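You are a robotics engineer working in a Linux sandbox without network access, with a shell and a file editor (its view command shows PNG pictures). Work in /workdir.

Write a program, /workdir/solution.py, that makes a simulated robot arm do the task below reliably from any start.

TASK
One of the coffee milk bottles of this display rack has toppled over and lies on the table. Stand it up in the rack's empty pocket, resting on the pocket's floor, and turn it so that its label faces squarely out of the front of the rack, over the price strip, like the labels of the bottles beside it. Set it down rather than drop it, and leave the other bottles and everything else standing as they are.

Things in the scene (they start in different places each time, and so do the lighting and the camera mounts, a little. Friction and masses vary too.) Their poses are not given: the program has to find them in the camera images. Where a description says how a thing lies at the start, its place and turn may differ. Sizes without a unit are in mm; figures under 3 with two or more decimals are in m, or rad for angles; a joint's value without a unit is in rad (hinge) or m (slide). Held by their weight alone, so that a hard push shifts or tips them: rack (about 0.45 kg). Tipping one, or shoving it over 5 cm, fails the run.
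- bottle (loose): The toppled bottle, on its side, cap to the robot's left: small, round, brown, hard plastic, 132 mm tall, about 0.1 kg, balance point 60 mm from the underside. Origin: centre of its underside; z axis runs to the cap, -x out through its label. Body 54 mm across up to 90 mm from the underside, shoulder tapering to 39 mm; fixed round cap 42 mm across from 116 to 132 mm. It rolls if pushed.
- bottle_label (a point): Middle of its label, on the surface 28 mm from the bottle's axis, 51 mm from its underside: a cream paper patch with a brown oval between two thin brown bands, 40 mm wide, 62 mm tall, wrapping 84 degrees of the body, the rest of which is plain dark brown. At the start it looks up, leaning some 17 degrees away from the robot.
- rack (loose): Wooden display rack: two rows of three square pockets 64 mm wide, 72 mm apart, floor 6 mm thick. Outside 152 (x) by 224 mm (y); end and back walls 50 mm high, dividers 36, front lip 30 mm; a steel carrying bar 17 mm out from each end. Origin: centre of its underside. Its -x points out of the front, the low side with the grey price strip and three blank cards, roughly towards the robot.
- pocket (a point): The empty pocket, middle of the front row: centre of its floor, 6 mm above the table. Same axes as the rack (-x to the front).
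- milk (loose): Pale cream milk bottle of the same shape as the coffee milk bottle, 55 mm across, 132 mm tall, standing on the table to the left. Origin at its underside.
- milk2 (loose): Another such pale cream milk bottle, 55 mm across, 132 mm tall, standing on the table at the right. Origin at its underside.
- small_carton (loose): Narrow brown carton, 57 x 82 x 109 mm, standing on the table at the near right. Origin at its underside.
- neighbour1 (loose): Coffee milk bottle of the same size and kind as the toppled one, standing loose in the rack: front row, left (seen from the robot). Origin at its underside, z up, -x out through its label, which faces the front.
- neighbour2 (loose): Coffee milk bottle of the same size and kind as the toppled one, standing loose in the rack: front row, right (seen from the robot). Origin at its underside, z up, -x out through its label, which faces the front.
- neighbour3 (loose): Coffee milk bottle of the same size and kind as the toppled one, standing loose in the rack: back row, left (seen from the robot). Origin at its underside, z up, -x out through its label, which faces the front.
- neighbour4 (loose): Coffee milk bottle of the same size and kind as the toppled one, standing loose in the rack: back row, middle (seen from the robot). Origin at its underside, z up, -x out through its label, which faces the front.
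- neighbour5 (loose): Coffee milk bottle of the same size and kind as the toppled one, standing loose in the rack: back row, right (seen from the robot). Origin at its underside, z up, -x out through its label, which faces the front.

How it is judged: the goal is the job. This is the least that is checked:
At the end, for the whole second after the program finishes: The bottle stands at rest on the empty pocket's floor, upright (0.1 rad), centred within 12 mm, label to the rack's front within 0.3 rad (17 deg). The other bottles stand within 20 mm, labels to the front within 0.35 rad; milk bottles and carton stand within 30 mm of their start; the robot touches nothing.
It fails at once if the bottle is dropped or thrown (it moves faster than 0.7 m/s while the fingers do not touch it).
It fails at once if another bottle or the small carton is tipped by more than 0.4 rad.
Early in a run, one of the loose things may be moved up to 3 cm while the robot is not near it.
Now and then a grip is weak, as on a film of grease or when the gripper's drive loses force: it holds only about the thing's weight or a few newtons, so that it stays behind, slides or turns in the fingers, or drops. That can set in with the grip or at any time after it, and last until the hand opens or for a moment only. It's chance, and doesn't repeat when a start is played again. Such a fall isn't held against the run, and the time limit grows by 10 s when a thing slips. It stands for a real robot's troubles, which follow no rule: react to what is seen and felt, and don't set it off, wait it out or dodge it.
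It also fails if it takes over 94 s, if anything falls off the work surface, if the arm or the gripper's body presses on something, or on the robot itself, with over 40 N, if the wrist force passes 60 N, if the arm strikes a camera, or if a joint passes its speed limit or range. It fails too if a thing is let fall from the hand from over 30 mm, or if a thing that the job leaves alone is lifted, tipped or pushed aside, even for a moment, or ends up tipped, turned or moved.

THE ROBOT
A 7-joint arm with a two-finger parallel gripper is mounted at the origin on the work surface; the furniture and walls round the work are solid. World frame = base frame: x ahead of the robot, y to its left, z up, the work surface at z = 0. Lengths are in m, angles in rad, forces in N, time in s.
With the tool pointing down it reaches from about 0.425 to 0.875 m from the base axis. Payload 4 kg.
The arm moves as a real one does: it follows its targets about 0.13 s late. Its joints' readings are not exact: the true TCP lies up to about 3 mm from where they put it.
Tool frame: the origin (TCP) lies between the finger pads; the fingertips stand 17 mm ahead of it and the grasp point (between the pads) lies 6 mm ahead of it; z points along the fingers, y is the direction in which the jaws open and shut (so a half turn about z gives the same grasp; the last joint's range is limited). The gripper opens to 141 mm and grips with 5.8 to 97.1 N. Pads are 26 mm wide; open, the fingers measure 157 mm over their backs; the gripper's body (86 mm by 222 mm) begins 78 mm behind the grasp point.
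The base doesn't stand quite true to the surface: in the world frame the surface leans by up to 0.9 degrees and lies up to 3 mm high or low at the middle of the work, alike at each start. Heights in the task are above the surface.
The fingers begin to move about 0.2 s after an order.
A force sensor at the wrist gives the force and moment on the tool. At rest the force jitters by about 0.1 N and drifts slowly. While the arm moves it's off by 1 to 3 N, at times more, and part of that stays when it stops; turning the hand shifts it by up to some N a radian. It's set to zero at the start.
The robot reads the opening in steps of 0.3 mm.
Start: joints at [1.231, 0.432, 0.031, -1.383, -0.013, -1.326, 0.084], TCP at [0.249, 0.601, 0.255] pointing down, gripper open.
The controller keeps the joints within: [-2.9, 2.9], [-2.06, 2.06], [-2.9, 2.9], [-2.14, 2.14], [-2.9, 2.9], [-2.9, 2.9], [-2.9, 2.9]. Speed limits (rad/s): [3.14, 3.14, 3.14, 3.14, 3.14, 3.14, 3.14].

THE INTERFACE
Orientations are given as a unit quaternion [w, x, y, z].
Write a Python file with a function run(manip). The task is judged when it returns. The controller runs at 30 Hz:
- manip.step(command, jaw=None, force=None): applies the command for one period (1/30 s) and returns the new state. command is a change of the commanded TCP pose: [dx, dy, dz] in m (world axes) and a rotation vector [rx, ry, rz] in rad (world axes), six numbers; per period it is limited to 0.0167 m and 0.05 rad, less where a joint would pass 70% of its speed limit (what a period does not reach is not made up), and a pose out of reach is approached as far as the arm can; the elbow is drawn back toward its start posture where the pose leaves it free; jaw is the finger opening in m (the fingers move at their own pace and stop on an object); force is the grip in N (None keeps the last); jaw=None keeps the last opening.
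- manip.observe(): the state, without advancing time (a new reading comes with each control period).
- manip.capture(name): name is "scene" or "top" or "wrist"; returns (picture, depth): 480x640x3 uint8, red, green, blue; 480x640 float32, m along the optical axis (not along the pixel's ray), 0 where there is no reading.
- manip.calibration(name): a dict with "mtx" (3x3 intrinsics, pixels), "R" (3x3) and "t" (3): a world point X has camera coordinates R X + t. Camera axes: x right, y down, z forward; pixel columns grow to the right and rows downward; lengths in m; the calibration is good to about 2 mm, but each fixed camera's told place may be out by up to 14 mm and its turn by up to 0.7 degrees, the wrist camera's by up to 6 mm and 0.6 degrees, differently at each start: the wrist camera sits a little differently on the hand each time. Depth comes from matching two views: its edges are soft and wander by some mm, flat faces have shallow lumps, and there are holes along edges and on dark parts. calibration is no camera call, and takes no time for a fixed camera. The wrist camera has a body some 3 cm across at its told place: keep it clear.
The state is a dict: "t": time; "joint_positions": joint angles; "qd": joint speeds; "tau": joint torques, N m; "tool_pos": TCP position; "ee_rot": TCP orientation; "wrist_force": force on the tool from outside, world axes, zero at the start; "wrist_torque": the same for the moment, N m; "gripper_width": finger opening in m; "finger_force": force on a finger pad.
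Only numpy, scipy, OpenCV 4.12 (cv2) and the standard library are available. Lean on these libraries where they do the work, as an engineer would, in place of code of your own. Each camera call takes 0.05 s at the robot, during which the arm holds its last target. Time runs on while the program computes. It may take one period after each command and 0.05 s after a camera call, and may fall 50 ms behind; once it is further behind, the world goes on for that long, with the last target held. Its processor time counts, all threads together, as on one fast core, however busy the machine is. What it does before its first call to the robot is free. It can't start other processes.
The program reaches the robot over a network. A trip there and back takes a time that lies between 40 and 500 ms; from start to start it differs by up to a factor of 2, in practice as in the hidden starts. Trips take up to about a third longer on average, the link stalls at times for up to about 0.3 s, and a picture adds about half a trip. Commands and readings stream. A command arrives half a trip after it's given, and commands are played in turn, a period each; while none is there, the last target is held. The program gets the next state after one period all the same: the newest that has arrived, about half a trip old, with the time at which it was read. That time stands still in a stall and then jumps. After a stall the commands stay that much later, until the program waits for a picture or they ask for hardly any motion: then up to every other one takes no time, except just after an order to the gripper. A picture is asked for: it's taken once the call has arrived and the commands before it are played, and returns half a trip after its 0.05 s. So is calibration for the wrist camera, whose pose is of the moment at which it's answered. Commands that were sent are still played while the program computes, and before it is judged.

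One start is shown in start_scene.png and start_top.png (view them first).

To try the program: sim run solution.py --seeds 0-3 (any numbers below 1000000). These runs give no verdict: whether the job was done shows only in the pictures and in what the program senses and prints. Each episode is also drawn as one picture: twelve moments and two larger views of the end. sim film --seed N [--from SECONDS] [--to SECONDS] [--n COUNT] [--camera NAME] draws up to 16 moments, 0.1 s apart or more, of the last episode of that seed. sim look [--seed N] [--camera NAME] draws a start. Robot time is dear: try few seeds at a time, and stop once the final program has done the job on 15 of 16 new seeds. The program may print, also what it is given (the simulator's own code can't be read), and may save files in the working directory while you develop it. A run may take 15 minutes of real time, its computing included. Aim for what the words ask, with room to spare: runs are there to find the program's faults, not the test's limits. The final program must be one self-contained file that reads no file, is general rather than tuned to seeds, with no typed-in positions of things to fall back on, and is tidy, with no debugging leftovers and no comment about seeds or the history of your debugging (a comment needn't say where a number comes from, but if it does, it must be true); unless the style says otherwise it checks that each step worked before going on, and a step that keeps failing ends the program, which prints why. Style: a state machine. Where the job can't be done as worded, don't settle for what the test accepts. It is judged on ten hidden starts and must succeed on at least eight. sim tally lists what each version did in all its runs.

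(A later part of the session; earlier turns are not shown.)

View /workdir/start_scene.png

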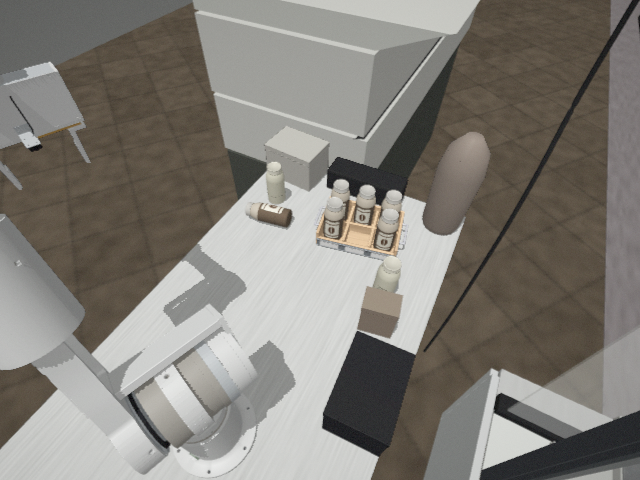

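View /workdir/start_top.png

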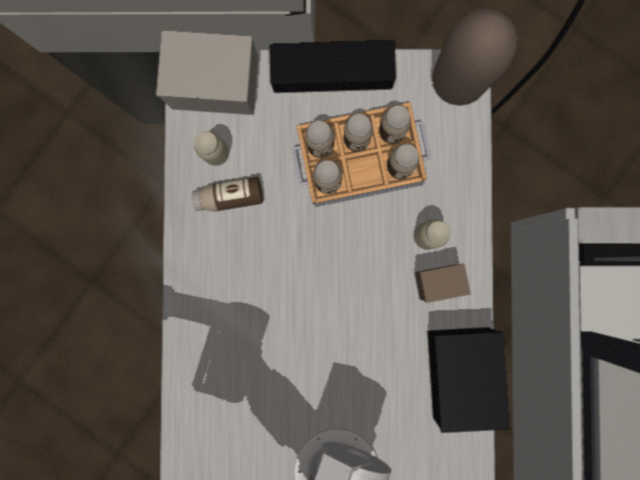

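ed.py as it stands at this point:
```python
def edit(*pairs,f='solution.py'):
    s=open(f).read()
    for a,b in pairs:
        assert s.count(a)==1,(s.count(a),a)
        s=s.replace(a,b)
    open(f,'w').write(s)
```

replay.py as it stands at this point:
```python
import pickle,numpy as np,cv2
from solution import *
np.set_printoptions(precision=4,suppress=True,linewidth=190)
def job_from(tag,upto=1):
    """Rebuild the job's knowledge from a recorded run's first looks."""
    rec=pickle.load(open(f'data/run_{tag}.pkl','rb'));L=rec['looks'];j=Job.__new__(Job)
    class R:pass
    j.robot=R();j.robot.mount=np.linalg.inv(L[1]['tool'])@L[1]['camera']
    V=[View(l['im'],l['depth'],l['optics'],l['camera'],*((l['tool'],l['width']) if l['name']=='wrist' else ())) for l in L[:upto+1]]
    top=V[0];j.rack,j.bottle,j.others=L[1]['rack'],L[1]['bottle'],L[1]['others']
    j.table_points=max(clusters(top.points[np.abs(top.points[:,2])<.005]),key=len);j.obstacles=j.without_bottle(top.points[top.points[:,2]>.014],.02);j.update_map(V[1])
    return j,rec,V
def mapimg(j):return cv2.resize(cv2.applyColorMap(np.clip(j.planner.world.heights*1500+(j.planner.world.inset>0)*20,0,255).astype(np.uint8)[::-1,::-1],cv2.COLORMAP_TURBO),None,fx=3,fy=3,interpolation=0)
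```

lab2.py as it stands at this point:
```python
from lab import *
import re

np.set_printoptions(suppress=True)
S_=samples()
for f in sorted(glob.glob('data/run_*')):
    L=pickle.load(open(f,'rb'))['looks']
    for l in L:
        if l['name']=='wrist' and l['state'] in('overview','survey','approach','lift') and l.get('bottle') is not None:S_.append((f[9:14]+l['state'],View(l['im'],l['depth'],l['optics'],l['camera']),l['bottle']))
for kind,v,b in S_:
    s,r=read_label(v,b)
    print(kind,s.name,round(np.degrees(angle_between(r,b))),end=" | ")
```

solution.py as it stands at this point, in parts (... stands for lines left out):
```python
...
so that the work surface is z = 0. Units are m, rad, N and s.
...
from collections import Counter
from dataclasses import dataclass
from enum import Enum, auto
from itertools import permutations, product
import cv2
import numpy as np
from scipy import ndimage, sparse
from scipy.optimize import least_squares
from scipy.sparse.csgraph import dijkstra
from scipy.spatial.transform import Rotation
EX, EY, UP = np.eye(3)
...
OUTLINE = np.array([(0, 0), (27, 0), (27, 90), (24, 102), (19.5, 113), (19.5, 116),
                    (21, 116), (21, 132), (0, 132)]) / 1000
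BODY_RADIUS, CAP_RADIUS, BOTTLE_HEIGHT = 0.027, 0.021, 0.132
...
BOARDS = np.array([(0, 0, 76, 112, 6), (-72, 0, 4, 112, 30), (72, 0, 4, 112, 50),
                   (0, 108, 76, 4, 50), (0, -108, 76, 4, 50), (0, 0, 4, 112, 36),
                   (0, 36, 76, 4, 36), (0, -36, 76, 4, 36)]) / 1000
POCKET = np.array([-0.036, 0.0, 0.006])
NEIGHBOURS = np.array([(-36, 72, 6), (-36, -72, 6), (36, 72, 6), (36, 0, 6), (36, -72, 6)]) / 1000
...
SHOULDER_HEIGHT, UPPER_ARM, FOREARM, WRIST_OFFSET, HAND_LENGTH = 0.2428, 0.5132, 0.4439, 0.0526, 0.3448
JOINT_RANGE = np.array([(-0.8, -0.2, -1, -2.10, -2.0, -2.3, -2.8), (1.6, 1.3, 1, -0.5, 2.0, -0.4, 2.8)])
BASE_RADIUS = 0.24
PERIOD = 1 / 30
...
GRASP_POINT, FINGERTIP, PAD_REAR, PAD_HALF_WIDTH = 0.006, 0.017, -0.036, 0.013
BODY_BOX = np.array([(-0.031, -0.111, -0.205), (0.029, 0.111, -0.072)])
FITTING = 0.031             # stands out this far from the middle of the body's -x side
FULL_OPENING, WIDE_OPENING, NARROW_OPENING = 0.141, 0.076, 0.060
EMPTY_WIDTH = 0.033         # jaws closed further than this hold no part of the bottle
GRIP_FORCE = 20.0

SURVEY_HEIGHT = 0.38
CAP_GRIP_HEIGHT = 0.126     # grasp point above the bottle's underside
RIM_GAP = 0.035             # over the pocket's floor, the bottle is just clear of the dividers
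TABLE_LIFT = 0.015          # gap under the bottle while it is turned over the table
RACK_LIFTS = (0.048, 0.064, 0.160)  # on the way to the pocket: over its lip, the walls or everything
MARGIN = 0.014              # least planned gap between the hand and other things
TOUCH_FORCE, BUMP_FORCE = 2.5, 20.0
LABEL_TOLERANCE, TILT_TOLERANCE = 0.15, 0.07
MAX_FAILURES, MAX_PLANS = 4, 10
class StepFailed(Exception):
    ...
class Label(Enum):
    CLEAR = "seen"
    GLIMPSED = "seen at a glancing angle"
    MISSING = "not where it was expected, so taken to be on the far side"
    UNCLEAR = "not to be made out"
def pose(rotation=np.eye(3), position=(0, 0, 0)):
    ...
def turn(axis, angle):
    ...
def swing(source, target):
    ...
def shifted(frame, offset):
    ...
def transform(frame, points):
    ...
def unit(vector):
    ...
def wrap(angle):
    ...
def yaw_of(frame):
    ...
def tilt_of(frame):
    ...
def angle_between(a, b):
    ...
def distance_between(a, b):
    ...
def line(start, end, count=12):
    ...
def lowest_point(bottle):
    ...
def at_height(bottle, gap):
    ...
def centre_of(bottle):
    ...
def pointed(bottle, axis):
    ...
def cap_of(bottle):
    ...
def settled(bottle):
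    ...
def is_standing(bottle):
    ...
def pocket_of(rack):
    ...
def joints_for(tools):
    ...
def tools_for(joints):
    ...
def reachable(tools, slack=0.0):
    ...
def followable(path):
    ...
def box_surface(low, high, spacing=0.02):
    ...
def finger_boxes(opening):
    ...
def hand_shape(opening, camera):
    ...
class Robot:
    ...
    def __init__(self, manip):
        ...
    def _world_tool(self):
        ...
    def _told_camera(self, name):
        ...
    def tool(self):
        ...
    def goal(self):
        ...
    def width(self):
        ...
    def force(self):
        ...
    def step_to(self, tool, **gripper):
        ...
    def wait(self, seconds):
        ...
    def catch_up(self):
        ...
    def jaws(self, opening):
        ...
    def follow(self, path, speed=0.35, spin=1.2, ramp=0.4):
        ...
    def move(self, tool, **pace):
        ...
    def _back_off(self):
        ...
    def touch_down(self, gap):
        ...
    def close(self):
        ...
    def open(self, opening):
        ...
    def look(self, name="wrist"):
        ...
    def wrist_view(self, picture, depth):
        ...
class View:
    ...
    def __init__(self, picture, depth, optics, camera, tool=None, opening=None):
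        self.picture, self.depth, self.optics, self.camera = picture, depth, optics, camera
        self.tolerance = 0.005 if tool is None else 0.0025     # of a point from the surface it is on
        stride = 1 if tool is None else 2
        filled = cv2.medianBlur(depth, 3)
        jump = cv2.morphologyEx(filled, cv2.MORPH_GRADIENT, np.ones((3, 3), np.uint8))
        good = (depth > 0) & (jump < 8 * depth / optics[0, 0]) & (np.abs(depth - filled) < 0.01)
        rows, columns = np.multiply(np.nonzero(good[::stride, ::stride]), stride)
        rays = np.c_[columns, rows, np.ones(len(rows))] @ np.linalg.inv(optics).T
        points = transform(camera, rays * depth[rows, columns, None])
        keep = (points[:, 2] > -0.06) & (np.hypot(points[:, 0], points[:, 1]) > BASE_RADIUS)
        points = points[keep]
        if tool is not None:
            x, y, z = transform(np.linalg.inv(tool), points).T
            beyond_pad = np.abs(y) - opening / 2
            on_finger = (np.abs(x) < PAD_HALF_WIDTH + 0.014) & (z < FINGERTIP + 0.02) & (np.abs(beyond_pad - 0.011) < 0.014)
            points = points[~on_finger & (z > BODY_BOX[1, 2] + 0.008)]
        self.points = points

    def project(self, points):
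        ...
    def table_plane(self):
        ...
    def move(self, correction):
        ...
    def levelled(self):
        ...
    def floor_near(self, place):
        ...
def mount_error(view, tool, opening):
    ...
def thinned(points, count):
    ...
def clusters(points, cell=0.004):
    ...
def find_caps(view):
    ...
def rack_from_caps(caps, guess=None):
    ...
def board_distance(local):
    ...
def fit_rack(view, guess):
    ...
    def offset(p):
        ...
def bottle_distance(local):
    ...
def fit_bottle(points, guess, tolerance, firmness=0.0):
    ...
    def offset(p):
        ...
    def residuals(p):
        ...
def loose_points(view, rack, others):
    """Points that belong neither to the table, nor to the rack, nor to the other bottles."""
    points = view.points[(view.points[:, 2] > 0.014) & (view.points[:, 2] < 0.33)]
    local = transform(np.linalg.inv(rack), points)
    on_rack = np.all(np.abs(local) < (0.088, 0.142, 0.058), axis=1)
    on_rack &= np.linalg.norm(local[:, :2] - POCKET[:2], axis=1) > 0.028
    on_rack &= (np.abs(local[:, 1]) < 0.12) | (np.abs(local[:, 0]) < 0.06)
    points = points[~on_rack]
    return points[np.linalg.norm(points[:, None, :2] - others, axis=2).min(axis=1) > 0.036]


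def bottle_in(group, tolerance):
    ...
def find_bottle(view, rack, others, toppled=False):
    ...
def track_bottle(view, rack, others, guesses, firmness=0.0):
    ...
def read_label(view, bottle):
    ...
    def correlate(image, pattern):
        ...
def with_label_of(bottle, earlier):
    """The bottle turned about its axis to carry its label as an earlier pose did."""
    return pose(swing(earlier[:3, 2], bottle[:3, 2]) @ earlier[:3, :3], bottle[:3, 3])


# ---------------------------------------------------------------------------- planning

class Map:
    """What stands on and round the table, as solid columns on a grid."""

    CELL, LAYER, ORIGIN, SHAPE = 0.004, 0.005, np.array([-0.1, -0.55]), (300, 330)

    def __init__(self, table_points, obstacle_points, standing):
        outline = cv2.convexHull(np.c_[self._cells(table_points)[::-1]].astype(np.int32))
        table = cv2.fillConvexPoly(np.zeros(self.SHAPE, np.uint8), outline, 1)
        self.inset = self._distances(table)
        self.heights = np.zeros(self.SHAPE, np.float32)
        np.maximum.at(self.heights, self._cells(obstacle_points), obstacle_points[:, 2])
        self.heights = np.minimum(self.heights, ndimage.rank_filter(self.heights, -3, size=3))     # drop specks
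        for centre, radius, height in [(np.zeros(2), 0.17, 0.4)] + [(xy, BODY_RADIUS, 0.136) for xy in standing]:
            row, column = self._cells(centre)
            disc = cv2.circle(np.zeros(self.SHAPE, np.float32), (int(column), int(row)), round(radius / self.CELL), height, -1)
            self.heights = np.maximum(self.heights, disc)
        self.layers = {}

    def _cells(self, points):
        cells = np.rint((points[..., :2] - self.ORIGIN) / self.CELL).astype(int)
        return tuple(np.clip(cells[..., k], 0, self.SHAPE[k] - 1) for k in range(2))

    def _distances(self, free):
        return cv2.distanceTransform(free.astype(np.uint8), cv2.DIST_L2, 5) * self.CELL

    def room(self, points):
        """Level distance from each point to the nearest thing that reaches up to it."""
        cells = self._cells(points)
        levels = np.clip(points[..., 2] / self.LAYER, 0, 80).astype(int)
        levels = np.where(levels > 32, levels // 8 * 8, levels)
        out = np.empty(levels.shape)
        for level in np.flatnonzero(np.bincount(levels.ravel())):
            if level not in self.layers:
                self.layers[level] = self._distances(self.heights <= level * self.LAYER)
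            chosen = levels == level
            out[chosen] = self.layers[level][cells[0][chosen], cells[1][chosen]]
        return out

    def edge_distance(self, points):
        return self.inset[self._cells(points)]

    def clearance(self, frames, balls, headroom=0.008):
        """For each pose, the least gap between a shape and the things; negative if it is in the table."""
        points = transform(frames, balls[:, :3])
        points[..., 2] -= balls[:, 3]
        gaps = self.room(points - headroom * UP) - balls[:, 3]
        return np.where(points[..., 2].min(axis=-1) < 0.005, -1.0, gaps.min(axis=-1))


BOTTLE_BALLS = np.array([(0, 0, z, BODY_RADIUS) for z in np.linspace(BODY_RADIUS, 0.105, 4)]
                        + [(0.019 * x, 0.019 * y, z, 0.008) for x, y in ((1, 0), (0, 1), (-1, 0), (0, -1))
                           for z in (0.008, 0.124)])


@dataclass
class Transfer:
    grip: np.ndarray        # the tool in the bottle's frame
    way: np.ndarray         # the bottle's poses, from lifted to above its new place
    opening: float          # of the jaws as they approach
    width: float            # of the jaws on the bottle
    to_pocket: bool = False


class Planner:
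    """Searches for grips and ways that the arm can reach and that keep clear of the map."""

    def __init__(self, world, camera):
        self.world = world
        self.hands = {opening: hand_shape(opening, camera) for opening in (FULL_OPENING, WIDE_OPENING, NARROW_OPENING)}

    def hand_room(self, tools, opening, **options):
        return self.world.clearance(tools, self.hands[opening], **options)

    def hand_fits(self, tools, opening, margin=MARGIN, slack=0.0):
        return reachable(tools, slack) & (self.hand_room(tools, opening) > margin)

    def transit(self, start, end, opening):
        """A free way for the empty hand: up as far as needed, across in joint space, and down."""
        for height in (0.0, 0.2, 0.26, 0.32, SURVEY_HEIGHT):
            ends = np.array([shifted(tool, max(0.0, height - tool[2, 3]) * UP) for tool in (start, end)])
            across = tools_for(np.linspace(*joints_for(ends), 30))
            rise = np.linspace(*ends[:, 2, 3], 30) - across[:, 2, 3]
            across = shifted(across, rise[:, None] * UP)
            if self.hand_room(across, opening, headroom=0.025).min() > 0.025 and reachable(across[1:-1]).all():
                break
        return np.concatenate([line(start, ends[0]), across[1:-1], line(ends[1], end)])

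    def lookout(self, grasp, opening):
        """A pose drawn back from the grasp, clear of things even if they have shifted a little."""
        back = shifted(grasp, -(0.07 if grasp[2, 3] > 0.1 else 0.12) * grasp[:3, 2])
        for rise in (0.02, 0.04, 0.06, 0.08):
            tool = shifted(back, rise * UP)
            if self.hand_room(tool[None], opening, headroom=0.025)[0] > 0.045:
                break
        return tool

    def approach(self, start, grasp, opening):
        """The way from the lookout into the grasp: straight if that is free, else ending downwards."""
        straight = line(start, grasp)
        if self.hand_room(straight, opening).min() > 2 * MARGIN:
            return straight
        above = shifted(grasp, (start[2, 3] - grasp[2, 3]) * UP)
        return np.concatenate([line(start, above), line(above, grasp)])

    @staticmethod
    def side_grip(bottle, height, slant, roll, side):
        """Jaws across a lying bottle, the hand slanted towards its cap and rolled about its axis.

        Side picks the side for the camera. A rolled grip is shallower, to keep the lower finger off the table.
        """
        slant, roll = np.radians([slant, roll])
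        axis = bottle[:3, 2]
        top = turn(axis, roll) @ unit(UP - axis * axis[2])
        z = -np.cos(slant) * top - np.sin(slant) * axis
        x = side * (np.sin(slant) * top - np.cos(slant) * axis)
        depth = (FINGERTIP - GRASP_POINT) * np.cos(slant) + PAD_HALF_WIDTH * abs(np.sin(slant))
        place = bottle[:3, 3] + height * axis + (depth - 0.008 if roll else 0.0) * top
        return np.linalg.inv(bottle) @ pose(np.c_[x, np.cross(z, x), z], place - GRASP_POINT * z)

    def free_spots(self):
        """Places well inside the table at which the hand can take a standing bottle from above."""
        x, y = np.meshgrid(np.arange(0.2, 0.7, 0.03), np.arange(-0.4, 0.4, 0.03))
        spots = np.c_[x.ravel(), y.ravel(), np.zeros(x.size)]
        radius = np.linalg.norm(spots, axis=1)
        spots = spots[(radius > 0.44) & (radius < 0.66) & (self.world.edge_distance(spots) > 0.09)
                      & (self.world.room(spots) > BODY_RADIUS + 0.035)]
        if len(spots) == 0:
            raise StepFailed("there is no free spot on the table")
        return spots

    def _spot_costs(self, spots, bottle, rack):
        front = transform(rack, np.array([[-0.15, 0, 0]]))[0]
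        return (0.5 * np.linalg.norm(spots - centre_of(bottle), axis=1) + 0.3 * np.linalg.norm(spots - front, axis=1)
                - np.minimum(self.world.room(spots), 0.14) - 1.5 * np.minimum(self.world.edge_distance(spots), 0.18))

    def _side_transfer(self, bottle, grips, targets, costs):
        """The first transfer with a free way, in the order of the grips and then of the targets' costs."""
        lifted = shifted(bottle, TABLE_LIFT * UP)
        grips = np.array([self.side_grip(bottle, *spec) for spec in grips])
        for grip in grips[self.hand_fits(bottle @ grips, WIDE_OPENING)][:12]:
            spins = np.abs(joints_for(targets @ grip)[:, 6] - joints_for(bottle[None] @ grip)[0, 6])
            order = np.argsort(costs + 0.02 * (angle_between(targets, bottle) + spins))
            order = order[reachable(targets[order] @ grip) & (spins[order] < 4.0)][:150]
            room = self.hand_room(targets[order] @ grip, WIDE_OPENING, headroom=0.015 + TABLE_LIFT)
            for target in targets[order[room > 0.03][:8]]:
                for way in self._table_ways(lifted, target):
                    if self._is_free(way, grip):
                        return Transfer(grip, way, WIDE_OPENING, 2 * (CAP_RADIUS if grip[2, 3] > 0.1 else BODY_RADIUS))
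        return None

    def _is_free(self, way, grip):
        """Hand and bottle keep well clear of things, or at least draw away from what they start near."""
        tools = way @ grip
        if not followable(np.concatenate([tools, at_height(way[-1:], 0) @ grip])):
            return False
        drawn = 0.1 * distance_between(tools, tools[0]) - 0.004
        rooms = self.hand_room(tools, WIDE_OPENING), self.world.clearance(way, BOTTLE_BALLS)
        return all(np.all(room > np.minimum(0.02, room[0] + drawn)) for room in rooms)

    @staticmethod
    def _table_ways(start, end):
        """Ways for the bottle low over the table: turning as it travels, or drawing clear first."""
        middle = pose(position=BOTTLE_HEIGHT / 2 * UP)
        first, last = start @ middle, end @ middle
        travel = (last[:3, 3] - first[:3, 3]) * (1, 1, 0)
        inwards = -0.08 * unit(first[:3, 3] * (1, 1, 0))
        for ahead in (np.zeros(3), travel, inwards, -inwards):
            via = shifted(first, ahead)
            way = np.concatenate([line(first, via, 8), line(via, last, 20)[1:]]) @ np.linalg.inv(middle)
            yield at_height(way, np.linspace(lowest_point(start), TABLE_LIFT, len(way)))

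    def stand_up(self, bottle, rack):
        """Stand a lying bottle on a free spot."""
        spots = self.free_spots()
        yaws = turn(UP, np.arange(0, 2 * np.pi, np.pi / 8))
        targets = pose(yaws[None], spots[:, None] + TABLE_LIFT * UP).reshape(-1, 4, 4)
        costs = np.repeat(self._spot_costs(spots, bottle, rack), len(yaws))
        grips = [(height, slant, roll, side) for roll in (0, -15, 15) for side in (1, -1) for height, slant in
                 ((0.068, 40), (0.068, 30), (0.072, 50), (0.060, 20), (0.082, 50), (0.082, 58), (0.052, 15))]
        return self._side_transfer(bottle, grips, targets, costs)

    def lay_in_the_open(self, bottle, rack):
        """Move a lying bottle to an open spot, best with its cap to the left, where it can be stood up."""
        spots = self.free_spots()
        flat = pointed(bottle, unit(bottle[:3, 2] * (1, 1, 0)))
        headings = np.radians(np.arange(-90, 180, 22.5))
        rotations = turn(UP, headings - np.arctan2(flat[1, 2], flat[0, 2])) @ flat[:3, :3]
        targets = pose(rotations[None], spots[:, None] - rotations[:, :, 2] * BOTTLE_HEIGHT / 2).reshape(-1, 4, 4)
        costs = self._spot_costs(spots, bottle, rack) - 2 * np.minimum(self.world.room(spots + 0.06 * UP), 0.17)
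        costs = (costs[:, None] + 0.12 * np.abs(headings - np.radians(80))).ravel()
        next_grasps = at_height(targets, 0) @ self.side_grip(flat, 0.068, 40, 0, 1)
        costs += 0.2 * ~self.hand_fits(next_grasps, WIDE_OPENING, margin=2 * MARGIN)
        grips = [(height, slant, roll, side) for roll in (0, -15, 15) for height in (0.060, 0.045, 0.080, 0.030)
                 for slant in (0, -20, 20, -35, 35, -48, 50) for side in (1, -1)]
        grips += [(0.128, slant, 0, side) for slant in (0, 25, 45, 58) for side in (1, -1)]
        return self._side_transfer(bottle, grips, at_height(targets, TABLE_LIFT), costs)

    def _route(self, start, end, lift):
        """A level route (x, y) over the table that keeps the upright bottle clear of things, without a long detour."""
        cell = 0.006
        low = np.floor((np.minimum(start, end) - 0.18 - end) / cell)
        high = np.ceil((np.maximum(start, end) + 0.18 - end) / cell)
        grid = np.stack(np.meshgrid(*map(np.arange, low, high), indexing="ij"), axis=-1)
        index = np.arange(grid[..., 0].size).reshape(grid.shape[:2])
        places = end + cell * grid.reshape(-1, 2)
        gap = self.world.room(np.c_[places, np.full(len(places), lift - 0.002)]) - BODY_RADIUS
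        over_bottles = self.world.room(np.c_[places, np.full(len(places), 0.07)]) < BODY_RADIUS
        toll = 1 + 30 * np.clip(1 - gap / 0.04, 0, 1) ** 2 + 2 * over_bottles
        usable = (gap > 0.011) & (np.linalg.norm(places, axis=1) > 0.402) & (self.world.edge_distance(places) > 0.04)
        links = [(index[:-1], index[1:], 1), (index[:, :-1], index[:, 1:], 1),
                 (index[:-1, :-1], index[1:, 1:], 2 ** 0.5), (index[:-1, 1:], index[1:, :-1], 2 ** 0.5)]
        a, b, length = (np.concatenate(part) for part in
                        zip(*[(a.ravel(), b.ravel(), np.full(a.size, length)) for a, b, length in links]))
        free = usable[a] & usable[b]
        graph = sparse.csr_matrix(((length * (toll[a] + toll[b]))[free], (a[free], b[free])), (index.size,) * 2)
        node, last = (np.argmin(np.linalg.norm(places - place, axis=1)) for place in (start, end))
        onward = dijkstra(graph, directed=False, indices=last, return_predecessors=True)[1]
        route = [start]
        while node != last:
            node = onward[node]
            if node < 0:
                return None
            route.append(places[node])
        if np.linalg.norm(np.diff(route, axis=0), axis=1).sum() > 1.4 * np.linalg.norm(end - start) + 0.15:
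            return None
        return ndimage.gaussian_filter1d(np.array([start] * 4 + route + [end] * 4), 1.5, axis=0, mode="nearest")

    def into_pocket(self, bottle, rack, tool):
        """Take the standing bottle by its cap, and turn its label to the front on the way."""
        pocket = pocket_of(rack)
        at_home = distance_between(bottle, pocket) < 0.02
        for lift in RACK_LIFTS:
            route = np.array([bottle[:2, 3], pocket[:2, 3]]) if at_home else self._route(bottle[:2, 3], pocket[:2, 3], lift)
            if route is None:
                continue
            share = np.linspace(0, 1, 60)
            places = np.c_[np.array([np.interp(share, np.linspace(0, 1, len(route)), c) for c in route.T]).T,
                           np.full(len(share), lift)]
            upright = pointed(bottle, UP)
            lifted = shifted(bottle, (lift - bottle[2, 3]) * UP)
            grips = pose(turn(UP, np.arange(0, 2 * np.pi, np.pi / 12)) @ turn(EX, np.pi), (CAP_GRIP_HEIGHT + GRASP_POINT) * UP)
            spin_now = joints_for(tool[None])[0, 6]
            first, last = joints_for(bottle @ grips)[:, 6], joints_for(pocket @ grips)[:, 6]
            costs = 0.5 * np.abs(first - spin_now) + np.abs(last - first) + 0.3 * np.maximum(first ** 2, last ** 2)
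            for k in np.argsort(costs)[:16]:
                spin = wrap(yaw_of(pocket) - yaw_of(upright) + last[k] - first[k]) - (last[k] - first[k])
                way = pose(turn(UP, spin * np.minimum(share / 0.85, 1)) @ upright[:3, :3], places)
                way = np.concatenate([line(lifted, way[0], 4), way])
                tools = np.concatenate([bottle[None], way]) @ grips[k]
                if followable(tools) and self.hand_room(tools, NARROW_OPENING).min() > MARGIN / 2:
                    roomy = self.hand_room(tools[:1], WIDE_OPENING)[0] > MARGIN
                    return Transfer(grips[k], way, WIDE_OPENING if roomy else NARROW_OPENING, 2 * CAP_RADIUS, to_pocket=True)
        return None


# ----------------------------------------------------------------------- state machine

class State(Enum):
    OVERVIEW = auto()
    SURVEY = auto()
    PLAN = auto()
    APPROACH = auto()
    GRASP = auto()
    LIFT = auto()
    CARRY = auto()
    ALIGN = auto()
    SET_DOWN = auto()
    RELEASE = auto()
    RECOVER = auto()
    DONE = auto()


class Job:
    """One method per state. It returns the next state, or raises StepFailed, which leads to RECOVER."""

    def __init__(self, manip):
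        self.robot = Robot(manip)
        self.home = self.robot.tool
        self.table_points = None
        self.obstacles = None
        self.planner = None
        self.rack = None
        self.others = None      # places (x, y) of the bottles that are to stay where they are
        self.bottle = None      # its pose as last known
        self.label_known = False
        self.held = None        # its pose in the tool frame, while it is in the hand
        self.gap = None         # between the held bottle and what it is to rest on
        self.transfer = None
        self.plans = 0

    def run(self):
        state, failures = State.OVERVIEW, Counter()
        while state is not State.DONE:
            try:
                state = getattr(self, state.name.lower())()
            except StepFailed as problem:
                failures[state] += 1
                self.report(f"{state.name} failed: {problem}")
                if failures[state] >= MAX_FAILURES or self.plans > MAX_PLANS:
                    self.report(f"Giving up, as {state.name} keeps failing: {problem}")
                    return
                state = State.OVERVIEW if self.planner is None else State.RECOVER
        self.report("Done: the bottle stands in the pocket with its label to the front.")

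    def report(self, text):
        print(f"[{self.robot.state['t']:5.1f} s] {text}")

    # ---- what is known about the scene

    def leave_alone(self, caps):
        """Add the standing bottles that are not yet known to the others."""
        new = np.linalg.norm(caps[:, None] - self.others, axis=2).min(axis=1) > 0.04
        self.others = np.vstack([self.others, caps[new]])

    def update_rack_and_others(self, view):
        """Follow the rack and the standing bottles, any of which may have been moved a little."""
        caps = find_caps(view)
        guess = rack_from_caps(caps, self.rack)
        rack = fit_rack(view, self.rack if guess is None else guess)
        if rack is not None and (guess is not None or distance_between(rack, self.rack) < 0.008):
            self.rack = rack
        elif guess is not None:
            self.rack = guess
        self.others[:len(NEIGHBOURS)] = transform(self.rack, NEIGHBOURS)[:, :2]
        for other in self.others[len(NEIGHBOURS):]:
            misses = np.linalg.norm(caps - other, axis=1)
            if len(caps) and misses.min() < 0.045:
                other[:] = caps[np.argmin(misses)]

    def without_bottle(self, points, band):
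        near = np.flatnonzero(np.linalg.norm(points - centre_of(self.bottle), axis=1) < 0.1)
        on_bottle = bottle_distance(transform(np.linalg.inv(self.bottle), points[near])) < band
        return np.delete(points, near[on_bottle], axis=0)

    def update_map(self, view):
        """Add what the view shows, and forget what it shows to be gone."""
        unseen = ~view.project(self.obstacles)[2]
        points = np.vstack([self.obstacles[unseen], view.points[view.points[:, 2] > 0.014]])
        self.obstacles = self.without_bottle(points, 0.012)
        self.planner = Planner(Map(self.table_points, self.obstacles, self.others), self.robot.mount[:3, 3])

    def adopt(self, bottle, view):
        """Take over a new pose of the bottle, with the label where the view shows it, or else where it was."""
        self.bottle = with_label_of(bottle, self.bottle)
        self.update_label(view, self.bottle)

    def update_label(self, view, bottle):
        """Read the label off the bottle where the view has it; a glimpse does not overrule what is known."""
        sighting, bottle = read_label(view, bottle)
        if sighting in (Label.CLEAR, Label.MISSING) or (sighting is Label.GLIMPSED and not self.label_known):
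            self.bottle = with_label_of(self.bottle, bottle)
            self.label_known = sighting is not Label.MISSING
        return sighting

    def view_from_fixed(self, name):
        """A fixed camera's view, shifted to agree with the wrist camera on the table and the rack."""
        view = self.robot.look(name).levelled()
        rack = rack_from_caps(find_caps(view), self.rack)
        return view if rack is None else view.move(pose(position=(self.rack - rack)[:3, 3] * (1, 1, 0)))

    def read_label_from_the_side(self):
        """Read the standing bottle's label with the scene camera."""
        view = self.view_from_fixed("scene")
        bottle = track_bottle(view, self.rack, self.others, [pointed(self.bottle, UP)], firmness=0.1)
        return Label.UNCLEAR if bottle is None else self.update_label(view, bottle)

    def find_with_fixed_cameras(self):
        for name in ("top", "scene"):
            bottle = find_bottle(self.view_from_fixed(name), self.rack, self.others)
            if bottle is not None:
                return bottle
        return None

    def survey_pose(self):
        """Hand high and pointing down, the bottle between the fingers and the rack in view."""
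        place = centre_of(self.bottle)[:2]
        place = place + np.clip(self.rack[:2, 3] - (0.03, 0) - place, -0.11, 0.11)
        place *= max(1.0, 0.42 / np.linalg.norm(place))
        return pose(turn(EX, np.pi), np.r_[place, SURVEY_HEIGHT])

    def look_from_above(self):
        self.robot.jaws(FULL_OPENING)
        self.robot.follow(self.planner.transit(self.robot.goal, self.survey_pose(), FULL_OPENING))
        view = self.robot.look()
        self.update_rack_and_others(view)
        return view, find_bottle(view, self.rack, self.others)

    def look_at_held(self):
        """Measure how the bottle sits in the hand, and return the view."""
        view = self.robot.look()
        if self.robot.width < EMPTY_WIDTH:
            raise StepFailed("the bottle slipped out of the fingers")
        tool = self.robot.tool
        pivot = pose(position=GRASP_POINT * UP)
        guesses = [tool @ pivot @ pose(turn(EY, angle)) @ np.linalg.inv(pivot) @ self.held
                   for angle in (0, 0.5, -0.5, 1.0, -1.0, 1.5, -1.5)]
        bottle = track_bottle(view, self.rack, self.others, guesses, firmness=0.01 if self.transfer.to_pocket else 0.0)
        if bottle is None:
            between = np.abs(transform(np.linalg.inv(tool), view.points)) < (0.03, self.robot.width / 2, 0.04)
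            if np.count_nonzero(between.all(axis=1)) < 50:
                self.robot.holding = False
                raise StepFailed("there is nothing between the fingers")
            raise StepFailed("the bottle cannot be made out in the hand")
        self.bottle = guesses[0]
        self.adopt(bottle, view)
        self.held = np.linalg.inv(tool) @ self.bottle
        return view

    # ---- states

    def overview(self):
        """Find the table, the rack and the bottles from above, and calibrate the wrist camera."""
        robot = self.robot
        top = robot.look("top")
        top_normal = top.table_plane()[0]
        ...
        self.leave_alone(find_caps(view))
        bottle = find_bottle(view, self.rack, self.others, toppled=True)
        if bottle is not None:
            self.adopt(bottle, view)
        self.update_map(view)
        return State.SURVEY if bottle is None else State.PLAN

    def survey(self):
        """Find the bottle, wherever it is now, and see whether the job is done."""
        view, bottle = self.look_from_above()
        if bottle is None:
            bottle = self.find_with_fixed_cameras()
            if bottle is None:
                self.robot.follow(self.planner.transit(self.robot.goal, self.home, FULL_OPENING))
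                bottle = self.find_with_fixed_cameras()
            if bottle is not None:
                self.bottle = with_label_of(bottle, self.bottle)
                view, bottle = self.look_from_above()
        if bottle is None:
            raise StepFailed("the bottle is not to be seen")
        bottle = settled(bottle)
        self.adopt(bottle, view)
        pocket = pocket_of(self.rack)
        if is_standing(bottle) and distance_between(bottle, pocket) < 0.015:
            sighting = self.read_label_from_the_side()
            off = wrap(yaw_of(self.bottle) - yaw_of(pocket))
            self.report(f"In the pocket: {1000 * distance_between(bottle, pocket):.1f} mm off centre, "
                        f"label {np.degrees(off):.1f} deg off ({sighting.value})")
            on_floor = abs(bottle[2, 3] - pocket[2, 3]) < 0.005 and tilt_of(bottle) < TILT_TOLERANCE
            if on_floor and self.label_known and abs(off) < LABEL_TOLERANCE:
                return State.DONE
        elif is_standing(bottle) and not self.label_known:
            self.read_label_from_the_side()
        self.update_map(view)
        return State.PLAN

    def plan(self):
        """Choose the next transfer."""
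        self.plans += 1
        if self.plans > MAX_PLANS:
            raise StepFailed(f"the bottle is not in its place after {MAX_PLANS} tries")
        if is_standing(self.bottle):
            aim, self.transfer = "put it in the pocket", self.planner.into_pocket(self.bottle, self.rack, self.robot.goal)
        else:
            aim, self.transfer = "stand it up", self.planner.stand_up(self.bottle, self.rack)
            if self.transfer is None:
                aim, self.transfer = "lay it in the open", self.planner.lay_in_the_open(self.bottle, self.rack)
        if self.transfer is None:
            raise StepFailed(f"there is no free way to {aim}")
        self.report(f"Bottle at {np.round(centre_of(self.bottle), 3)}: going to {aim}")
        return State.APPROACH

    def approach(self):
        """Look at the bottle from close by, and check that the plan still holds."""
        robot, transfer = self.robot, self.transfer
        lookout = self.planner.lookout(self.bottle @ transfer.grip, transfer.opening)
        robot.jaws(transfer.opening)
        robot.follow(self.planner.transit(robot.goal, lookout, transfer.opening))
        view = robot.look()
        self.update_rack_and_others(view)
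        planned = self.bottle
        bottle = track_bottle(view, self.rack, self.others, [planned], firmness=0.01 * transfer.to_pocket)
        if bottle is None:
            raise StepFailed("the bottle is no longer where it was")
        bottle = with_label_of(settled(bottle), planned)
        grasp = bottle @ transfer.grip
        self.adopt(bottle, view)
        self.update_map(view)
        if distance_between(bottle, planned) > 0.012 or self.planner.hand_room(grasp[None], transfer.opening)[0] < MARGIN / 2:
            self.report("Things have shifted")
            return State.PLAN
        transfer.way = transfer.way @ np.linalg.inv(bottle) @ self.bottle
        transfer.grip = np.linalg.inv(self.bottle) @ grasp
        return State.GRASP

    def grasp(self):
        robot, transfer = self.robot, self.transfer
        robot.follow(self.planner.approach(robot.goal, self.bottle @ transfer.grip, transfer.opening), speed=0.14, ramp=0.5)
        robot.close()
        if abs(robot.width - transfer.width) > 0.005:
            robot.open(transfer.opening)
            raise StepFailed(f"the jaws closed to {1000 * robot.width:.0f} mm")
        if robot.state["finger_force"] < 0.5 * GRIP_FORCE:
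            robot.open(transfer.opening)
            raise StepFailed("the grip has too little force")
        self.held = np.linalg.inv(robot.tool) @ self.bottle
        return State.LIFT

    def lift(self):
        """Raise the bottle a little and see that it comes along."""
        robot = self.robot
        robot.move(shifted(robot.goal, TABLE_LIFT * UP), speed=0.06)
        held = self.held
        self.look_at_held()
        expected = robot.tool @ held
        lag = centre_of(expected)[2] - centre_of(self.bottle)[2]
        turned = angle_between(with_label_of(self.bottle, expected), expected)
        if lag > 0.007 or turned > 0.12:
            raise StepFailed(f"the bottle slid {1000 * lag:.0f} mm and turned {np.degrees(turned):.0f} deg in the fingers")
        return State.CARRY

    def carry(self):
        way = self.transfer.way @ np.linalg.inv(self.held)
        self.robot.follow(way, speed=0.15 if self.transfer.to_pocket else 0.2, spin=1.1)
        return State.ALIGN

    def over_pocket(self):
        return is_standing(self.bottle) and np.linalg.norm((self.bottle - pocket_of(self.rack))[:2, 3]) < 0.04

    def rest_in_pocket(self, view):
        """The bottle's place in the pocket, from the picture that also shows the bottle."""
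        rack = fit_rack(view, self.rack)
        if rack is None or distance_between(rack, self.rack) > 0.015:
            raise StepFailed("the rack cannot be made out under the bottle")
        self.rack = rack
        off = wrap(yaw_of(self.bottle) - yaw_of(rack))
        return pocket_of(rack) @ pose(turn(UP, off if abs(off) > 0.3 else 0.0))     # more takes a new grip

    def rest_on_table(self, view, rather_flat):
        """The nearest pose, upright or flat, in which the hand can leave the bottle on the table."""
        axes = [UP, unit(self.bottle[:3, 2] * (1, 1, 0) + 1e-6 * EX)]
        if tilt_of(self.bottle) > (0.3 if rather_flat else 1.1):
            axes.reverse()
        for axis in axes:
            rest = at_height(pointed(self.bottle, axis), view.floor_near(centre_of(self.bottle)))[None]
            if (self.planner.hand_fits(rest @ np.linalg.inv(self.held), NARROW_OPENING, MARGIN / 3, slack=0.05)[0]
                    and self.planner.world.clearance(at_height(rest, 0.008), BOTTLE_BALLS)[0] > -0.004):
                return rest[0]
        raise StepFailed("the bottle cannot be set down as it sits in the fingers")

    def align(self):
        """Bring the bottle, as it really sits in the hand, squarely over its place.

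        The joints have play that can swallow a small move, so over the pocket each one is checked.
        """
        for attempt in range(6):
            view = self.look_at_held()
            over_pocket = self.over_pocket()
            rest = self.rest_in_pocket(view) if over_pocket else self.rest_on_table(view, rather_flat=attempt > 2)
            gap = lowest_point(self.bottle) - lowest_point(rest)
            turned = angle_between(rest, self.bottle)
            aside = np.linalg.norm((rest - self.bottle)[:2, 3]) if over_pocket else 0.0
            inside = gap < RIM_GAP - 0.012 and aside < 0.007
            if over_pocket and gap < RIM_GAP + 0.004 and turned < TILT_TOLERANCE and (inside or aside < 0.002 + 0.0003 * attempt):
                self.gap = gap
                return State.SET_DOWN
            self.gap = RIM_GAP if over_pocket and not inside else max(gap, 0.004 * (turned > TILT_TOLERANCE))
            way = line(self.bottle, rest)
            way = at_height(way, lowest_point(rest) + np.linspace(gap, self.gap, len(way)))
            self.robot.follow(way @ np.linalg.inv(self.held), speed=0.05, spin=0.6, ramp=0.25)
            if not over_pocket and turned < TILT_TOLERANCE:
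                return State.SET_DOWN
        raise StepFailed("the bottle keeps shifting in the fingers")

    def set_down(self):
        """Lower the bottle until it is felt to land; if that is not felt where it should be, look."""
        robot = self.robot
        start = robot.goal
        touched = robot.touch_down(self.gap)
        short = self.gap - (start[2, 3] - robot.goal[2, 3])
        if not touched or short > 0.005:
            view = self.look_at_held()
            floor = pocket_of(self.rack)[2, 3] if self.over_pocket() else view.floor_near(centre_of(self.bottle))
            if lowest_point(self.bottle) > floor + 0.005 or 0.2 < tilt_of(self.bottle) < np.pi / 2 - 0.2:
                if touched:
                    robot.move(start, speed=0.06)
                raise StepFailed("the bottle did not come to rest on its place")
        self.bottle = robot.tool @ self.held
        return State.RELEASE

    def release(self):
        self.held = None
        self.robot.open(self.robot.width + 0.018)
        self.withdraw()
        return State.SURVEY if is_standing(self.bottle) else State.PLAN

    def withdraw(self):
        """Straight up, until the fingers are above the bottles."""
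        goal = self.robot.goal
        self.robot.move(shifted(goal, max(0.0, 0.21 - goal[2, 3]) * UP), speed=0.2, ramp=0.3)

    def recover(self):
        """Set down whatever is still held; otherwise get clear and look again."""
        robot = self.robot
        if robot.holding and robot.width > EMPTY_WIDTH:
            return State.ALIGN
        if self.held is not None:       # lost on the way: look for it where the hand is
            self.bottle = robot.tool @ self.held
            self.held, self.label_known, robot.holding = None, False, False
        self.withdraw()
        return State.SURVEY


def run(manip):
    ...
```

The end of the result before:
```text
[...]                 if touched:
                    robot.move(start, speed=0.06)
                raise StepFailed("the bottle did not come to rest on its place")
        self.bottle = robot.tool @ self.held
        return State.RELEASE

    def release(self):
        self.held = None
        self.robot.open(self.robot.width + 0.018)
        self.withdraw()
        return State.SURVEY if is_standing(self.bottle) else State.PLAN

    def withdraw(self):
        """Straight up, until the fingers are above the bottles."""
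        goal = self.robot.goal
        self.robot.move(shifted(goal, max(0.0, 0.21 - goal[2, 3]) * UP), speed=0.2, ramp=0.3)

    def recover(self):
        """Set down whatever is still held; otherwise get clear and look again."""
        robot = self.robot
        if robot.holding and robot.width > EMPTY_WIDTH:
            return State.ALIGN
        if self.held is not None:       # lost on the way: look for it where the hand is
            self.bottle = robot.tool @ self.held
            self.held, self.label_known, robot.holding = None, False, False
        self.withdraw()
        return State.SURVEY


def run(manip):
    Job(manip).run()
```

```bash
cd /workdir; python3 - <<'E'
from ed import edit
s=open('solution.py').read()
def cut(a,b):return s[s.index(a):s.index(b)]
edit(
('''            on_finger = (np.abs(x) < PAD_HALF_WIDTH + 0.014) & (z < FINGERTIP + 0.02) & (np.abs(beyond_pad - 0.011) < 0.014)
''','''            on_finger = (np.abs(x) < PAD_HALF_WIDTH + 0.014) & (z < FINGERTIP + 0.02)
            on_finger &= (beyond_pad > -0.003) & (beyond_pad < 0.025)
'''),
(cut("        for centre, radius, height in [(np","    def _cells"),'''        self._add_column(np.zeros(2), 0.17, 0.4)    # the robot's base
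        for place in standing:
            self._add_column(place, BODY_RADIUS, BOTTLE_HEIGHT + 0.004)
        self.layers = {}

    def _add_column(self, place, radius, height):
        row, column = map(int, self._cells(place))
        disc = cv2.circle(np.zeros(self.SHAPE, np.float32), (column, row), round(radius / self.CELL), height, -1)
        self.heights = np.maximum(self.heights, disc)

'''),
("        usable = (gap > 0.011) & (np.linalg.norm(places, axis=1) > 0.402) & (self.world.edge_distance(places) > 0.04)\n",
"        in_reach = np.linalg.norm(places, axis=1) > min(0.402, np.linalg.norm(start) - cell)\n        usable = in_reach & (gap > 0.011) & (self.world.edge_distance(places) > 0.04)\n"),
("        cell = 0.006\n","        if np.linalg.norm(end - start) < 0.02:\n            return np.array([start, end])\n        cell = 0.006\n"),
(cut("    def into_pocket","# ----------------------------------------------------------------------- state"),'''    @staticmethod
    def _cap_grips(bottle, pocket, tool):
        """Grips on the cap that can be reached at both ends, the easiest first, each with the turn it takes."""
        yaws, leans = (grid.ravel() for grid in np.meshgrid(np.radians(np.arange(0, 360, 15)), (0, -0.25, 0.25)))
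        grips = pose(turn(UP, yaws) @ turn(EX, np.pi) @ turn(EY, leans),
                     (CAP_GRIP_HEIGHT + 0.01 * np.abs(leans))[:, None] * UP) @ pose(position=-GRASP_POINT * UP)
        now = joints_for(tool[None])[0, 6]
        first, last = joints_for(bottle @ grips)[:, 6], joints_for(pocket @ grips)[:, 6]
        spins = wrap(yaw_of(pocket) - yaw_of(pointed(bottle, UP)) + last - first) - (last - first)
        costs = 0.5 * np.abs(first - now) + np.abs(spins) + 0.3 * np.maximum(first ** 2, last ** 2) + 20 * np.abs(leans)
        order = np.argsort(costs)
        order = order[reachable(bottle @ grips[order]) & reachable(pocket @ grips[order])][:20]
        return list(zip(grips[order], spins[order]))

    def into_pocket(self, bottle, rack, tool):
        """Take the standing bottle by its cap, and turn its label to the front on the way."""
        pocket = pocket_of(rack)
        upright = pointed(bottle, UP)[:3, :3]
        grips = self._cap_grips(bottle, pocket, tool)
        share = np.linspace(0, 1, 60)
        for lift in RACK_LIFTS:
            route = self._route(bottle[:2, 3], pocket[:2, 3], lift)
            if route is None:
                continue
            x, y = (np.interp(share, np.linspace(0, 1, len(route)), values) for values in route.T)
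            lifted = shifted(bottle, (lift - bottle[2, 3]) * UP)
            for grip, spin in grips:
                way = pose(turn(UP, spin * np.minimum(share / 0.85, 1)) @ upright, np.c_[x, y, np.full_like(x, lift)])
                way = np.concatenate([line(lifted, way[0], 4), way])
                tools = np.concatenate([bottle[None], way]) @ grip
                if followable(tools) and self.hand_room(tools, NARROW_OPENING).min() > MARGIN / 2:
                    roomy = self.hand_room(tools[:1], WIDE_OPENING)[0] > MARGIN
                    opening = WIDE_OPENING if roomy else NARROW_OPENING
                    return Transfer(grip, way, opening, 2 * CAP_RADIUS, to_pocket=True)
        return None


'''),
(cut("    # ---- states\n","    def survey(self)"),'''    def over_pocket(self):
        return is_standing(self.bottle) and np.linalg.norm((self.bottle - pocket_of(self.rack))[:2, 3]) < 0.04

    def rest_in_pocket(self, view):
        """The bottle's place in the pocket, from the picture that also shows the bottle."""
        rack = fit_rack(view, self.rack)
        if rack is None or distance_between(rack, self.rack) > 0.015:
            raise StepFailed("the rack cannot be made out under the bottle")
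        self.rack = rack
        off = wrap(yaw_of(self.bottle) - yaw_of(rack))
        return pocket_of(rack) @ pose(turn(UP, off if abs(off) > 0.3 else 0.0))     # a big turn takes a new grip

    def rest_on_table(self, view, rather_flat):
        """The nearest pose, upright or flat, in which the hand can leave the bottle on the table."""
        floor = view.floor_near(centre_of(self.bottle))
        axes = [UP, unit(self.bottle[:3, 2] * (1, 1, 0) + 1e-6 * EX)]
        if tilt_of(self.bottle) > (0.3 if rather_flat else 1.1):
            axes.reverse()
        for axis in axes:
            way = line(self.bottle, pointed(self.bottle, axis), 6)[1:]
            tools = at_height(way, max(floor, 0.0) + 0.003) @ np.linalg.inv(self.held)
            if (self.planner.hand_fits(tools, NARROW_OPENING, MARGIN / 3, slack=0.05).all()
                    and self.planner.world.clearance(at_height(way, 0.008), BOTTLE_BALLS).min() > -0.004):
                return at_height(way[-1], floor)
        raise StepFailed("the bottle cannot be set down as it sits in the fingers")

    def calibrate(self, view, top_normal):
        """Correct the wrist camera's mount by the finger pads, level the table frame, and return the view anew."""
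        robot = self.robot
        robot.mount = shifted(robot.mount, -mount_error(view, robot.tool, robot.width))
        normal, middle = robot.wrist_view(view.picture, view.depth).table_plane()
        rotation = swing(UP, unit(3 * normal + top_normal))
        robot.table = robot.table @ pose(rotation, middle - rotation @ (middle * (1, 1, 0)))
        return robot.wrist_view(view.picture, view.depth)

    def start_map(self, top, view):
        """Shift what the top camera saw to agree with the wrist camera's view, and begin the map with it."""
        pairs = (find_caps(view)[:, None] - self.others).reshape(-1, 2)
        pairs = pairs[np.linalg.norm(pairs, axis=1) < 0.035]
        offset = np.r_[np.median(pairs, axis=0) if len(pairs) else (0, 0), 0]
        points = top.points + offset
        self.rack, self.bottle = shifted(self.rack, offset), shifted(self.bottle, offset)
        self.others += offset[:2]
        self.table_points = max(clusters(points[np.abs(points[:, 2]) < 0.005]), key=len)
        self.obstacles = self.without_bottle(points[points[:, 2] > OFF_TABLE], 0.02)

    def withdraw(self):
        """Straight up, until the fingers are above the bottles."""
        goal = self.robot.goal
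        self.robot.move(shifted(goal, max(0.0, 0.21 - goal[2, 3]) * UP), speed=0.2, ramp=0.3)

    # ---- states

    def overview(self):
        """Find the table, the rack and the bottles from above, first roughly and then with the wrist camera."""
        robot = self.robot
        top = robot.look("top")
        top_normal = top.table_plane()[0]
        caps = find_caps(top.levelled())
        self.rack = rack_from_caps(caps)
        if self.rack is None:
            raise StepFailed("the rack is not to be seen")
        self.others = transform(self.rack, NEIGHBOURS)[:, :2]
        self.leave_alone(caps)
        self.bottle = find_bottle(top, self.rack, self.others, toppled=True)
        if self.bottle is None:
            self.bottle = find_bottle(self.view_from_fixed("scene"), self.rack, self.others, toppled=True)
        if self.bottle is None:
            raise StepFailed("the toppled bottle is not to be seen")

        robot.follow(tools_for(np.linspace(*joints_for(np.array([robot.goal, self.survey_pose()])), 30)))
        view = self.calibrate(robot.look(), top_normal)
        self.start_map(top, view)
        self.update_rack_and_others(view)
        self.leave_alone(find_caps(view))
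        bottle = find_bottle(view, self.rack, self.others, toppled=True)
        if bottle is not None:
            self.adopt(bottle, view)
        self.update_map(view)
        return State.SURVEY if bottle is None else State.PLAN

'''),
(cut("        if is_standing(self.bottle):\n            aim","        if self.transfer is None:\n            raise"),'''        planner, bottle = self.planner, self.bottle
        if is_standing(bottle):
            aim, self.transfer = "put it in the pocket", planner.into_pocket(bottle, self.rack, self.robot.goal)
        else:
            aim, self.transfer = "stand it up", planner.stand_up(bottle, self.rack)
            if self.transfer is None:
                aim, self.transfer = "lay it in the open", planner.lay_in_the_open(bottle, self.rack)
'''),
("np.round(centre_of(self.bottle), 3)","np.round(centre_of(bottle), 3)"),
('''firmness=0.01 * transfer.to_pocket)
''','''firmness=0.01 * transfer.to_pocket)
        if bottle is None:
            bottle = find_bottle(view, self.rack, self.others)
'''),
('''        if distance_between(bottle, planned) > 0.012 or self.planner.hand_room(grasp[None], transfer.opening)[0] < MARGIN / 2:
''','''        moved = distance_between(bottle, planned) > 0.012 or angle_between(bottle, planned) > 0.15
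        if moved or self.planner.hand_room(grasp[None], transfer.opening)[0] < MARGIN / 2:
'''),
('''        robot, transfer = self.robot, self.transfer
        robot.follow(self.planner.approach(robot.goal, self.bottle @ transfer.grip, transfer.opening), speed=0.14, ramp=0.5)
''','''        """Close the jaws on the bottle, and check their width and force."""
        robot, transfer = self.robot, self.transfer
        path = self.planner.approach(robot.goal, self.bottle @ transfer.grip, transfer.opening)
        robot.follow(path, speed=0.14, ramp=0.5)
'''),
('''raise StepFailed(f"the bottle slid {1000 * lag:.0f} mm and turned {np.degrees(turned):.0f} deg in the fingers")''','''raise StepFailed(f"the bottle slid {1000 * lag:.0f} mm and turned {np.degrees(turned):.0f} deg in the hand")'''),
("    def carry(self):\n",'    def carry(self):\n        """Take the bottle along the planned way, watching that it stays in the jaws."""\n'),
("    def release(self):\n",'    def release(self):\n        """Let go and get clear."""\n'),
('''            if over_pocket and gap < RIM_GAP + 0.004 and turned < TILT_TOLERANCE and (inside or aside < 0.002 + 0.0003 * attempt):
''','''            centred = inside or aside < 0.002 + 0.0003 * attempt
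            if over_pocket and centred and gap < RIM_GAP + 0.004 and turned < TILT_TOLERANCE:
'''),
("view.points[view.points[:, 2] > 0.014]])","view.points[view.points[:, 2] > OFF_TABLE]])"),
("(view.points[:, 2] > 0.014) &","(view.points[:, 2] > OFF_TABLE) &"),
("SURVEY_HEIGHT = 0.38\n","OFF_TABLE = 0.014           # points higher than this are not the table\nSURVEY_HEIGHT = 0.38\n"),
("    # ---- what is known about the scene\n","    # ---- helpers\n"),
)
s=open('solution.py').read()
a=s.rindex("    def over_pocket");b=s.index("    def align");s=s[:a]+s[b:]
a=s.rindex("    def withdraw");b=s.index("    def recover");s=s[:a]+s[b:]
open('solution.py','w').write(s)
E
awk 'length>120{print FILENAME":"NR": "length}' solution.py; grep -c "" solution.py; grep -n "def " solution.py | awk '{print $3}' | cut -d'(' -f1 | sort | uniq -d
export OMP_NUM_THREADS=1 OPENBLAS_NUM_THREADS=1; python3 t4.py | cut -c1-300;  python3 t4.py any | tail -1; python3 - <<'E'
import glob
from replay import *
import solution as S
fb=S.bottle_in
for f in sorted(glob.glob('data/run_*')):
    L=pickle.load(open(f,'rb'))['looks'];out=[]
    for l in L:
        if l['state'] in('overview','survey') and l['name']!='scene' and 'rack' in l:
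            v=View(l['im'],l['depth'],l['optics'],l['camera'],*((l['tool'],l['width']) if l['name']=='wrist' else ()))
            r,o=l['rack'],l['others']
            if l['name']=='top':c=find_caps(v);r=rack_from_caps(c);o=c;out.append(f'caps{len(c)}')
            out.append([round(float(s),2) for b,s in [fb(g,v.tolerance) for g in clusters(loose_points(v,r,o))] if b is not None])
    print(f[9:14],*out)
# a standing bottle close to the base
j,rec,V=job_from(71585)
for r in(.36,.38,.40,.42):print(r,[j.planner.into_pocket(pose(turn(UP,a),[r*np.cos(.4),r*np.sin(.4),0]),j.rack,pose(turn(EX,np.pi),[.5,.1,.38])) is not None for a in np.arange(6)])
E
```

```text
1344

__init__
approach
b):
move
offset
rack,
Counter({'S P48': 93, ('g', 40, 1): 83, 'L S P48': 15, ('g', 40, -1): 14, 'S P160': 6, ('g', 50, 1): 5, 'S P64': 5, ('g', 30, 1): 5, ('g', 58, -1): 4, ('g', 30, -1): 4, ('g', 20, -1): 4, ('g', 15, -1): 1, 'L S P160': 1}) 0.04244892181640631 0.2385544029999993
Counter({'S P48': 75, ('g', 40, 1): 54, 'L S P48': 27, ('g', 15, 1): 13, ('g', 30, 1): 12, ('g', 20, 1): 12, ('g', 40, -1): 8, 'Lfail': 7, ('g', 50, 1): 5, 'S P160': 5, 'S P64': 4, ('g', 20, -1): 3, ('g', 15, -1): 3, ('g', 50, -1): 2, 'L S P160': 2, ('g', 30, -1): 1}) 0.03950911987404585 0.23828058299999988
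12064 caps7 [0.94] [0.99] [1.0] [0.99]
12478 caps7 [0.96] [0.99] [1.0] [0.99]
25555 caps7 [0.98] [1.0] [1.0] [0.99]
45950 caps7 [0.93] [0.99] [0.99, 0.86, 0.86] [1.0]
53350 caps7 [0.92] [0.98] [0.98] [1.0] [0.99] [1.0] [0.99]
57281 caps7 [0.96] [0.98] [1.0] [1.0]
64913 caps7 [0.88] [1.0] [0.99] [1.0]
71585 caps7 [0.95] [0.99, 0.99] [1.0, 1.0] [0.99, 0.99]
72069 caps7 [0.94] [0.98] [1.0] [1.0] [1.0]
73574 caps7 [0.91] [0.98] [1.0] [1.0]
73665 caps7 [0.92] [1.0] [1.0] [0.99]
75340 caps7 [0.94] [0.99] [1.0] [0.99]
75795 caps7 [0.94] [0.98]
76862 caps7 [0.96] [0.99] [0.99] [1.0] [1.0]
77693 caps7 [0.92] [1.0] [0.99] [1.0]
96380 caps7 [0.95] [1.0] [1.0] [0.99] [0.99, 0.98]
98715 caps7 [0.94] [0.99] [1.0, 0.83, 0.97] [1.0, 0.89] [1.0, 0.87] [1.0, 0.83]
0.36 [True, True, True, True, False, True]
0.38 [True, True, True, True, False, True]
0.4 [True, True, True, True, False, True]
0.42 [True, True, False, False, False, False]
```

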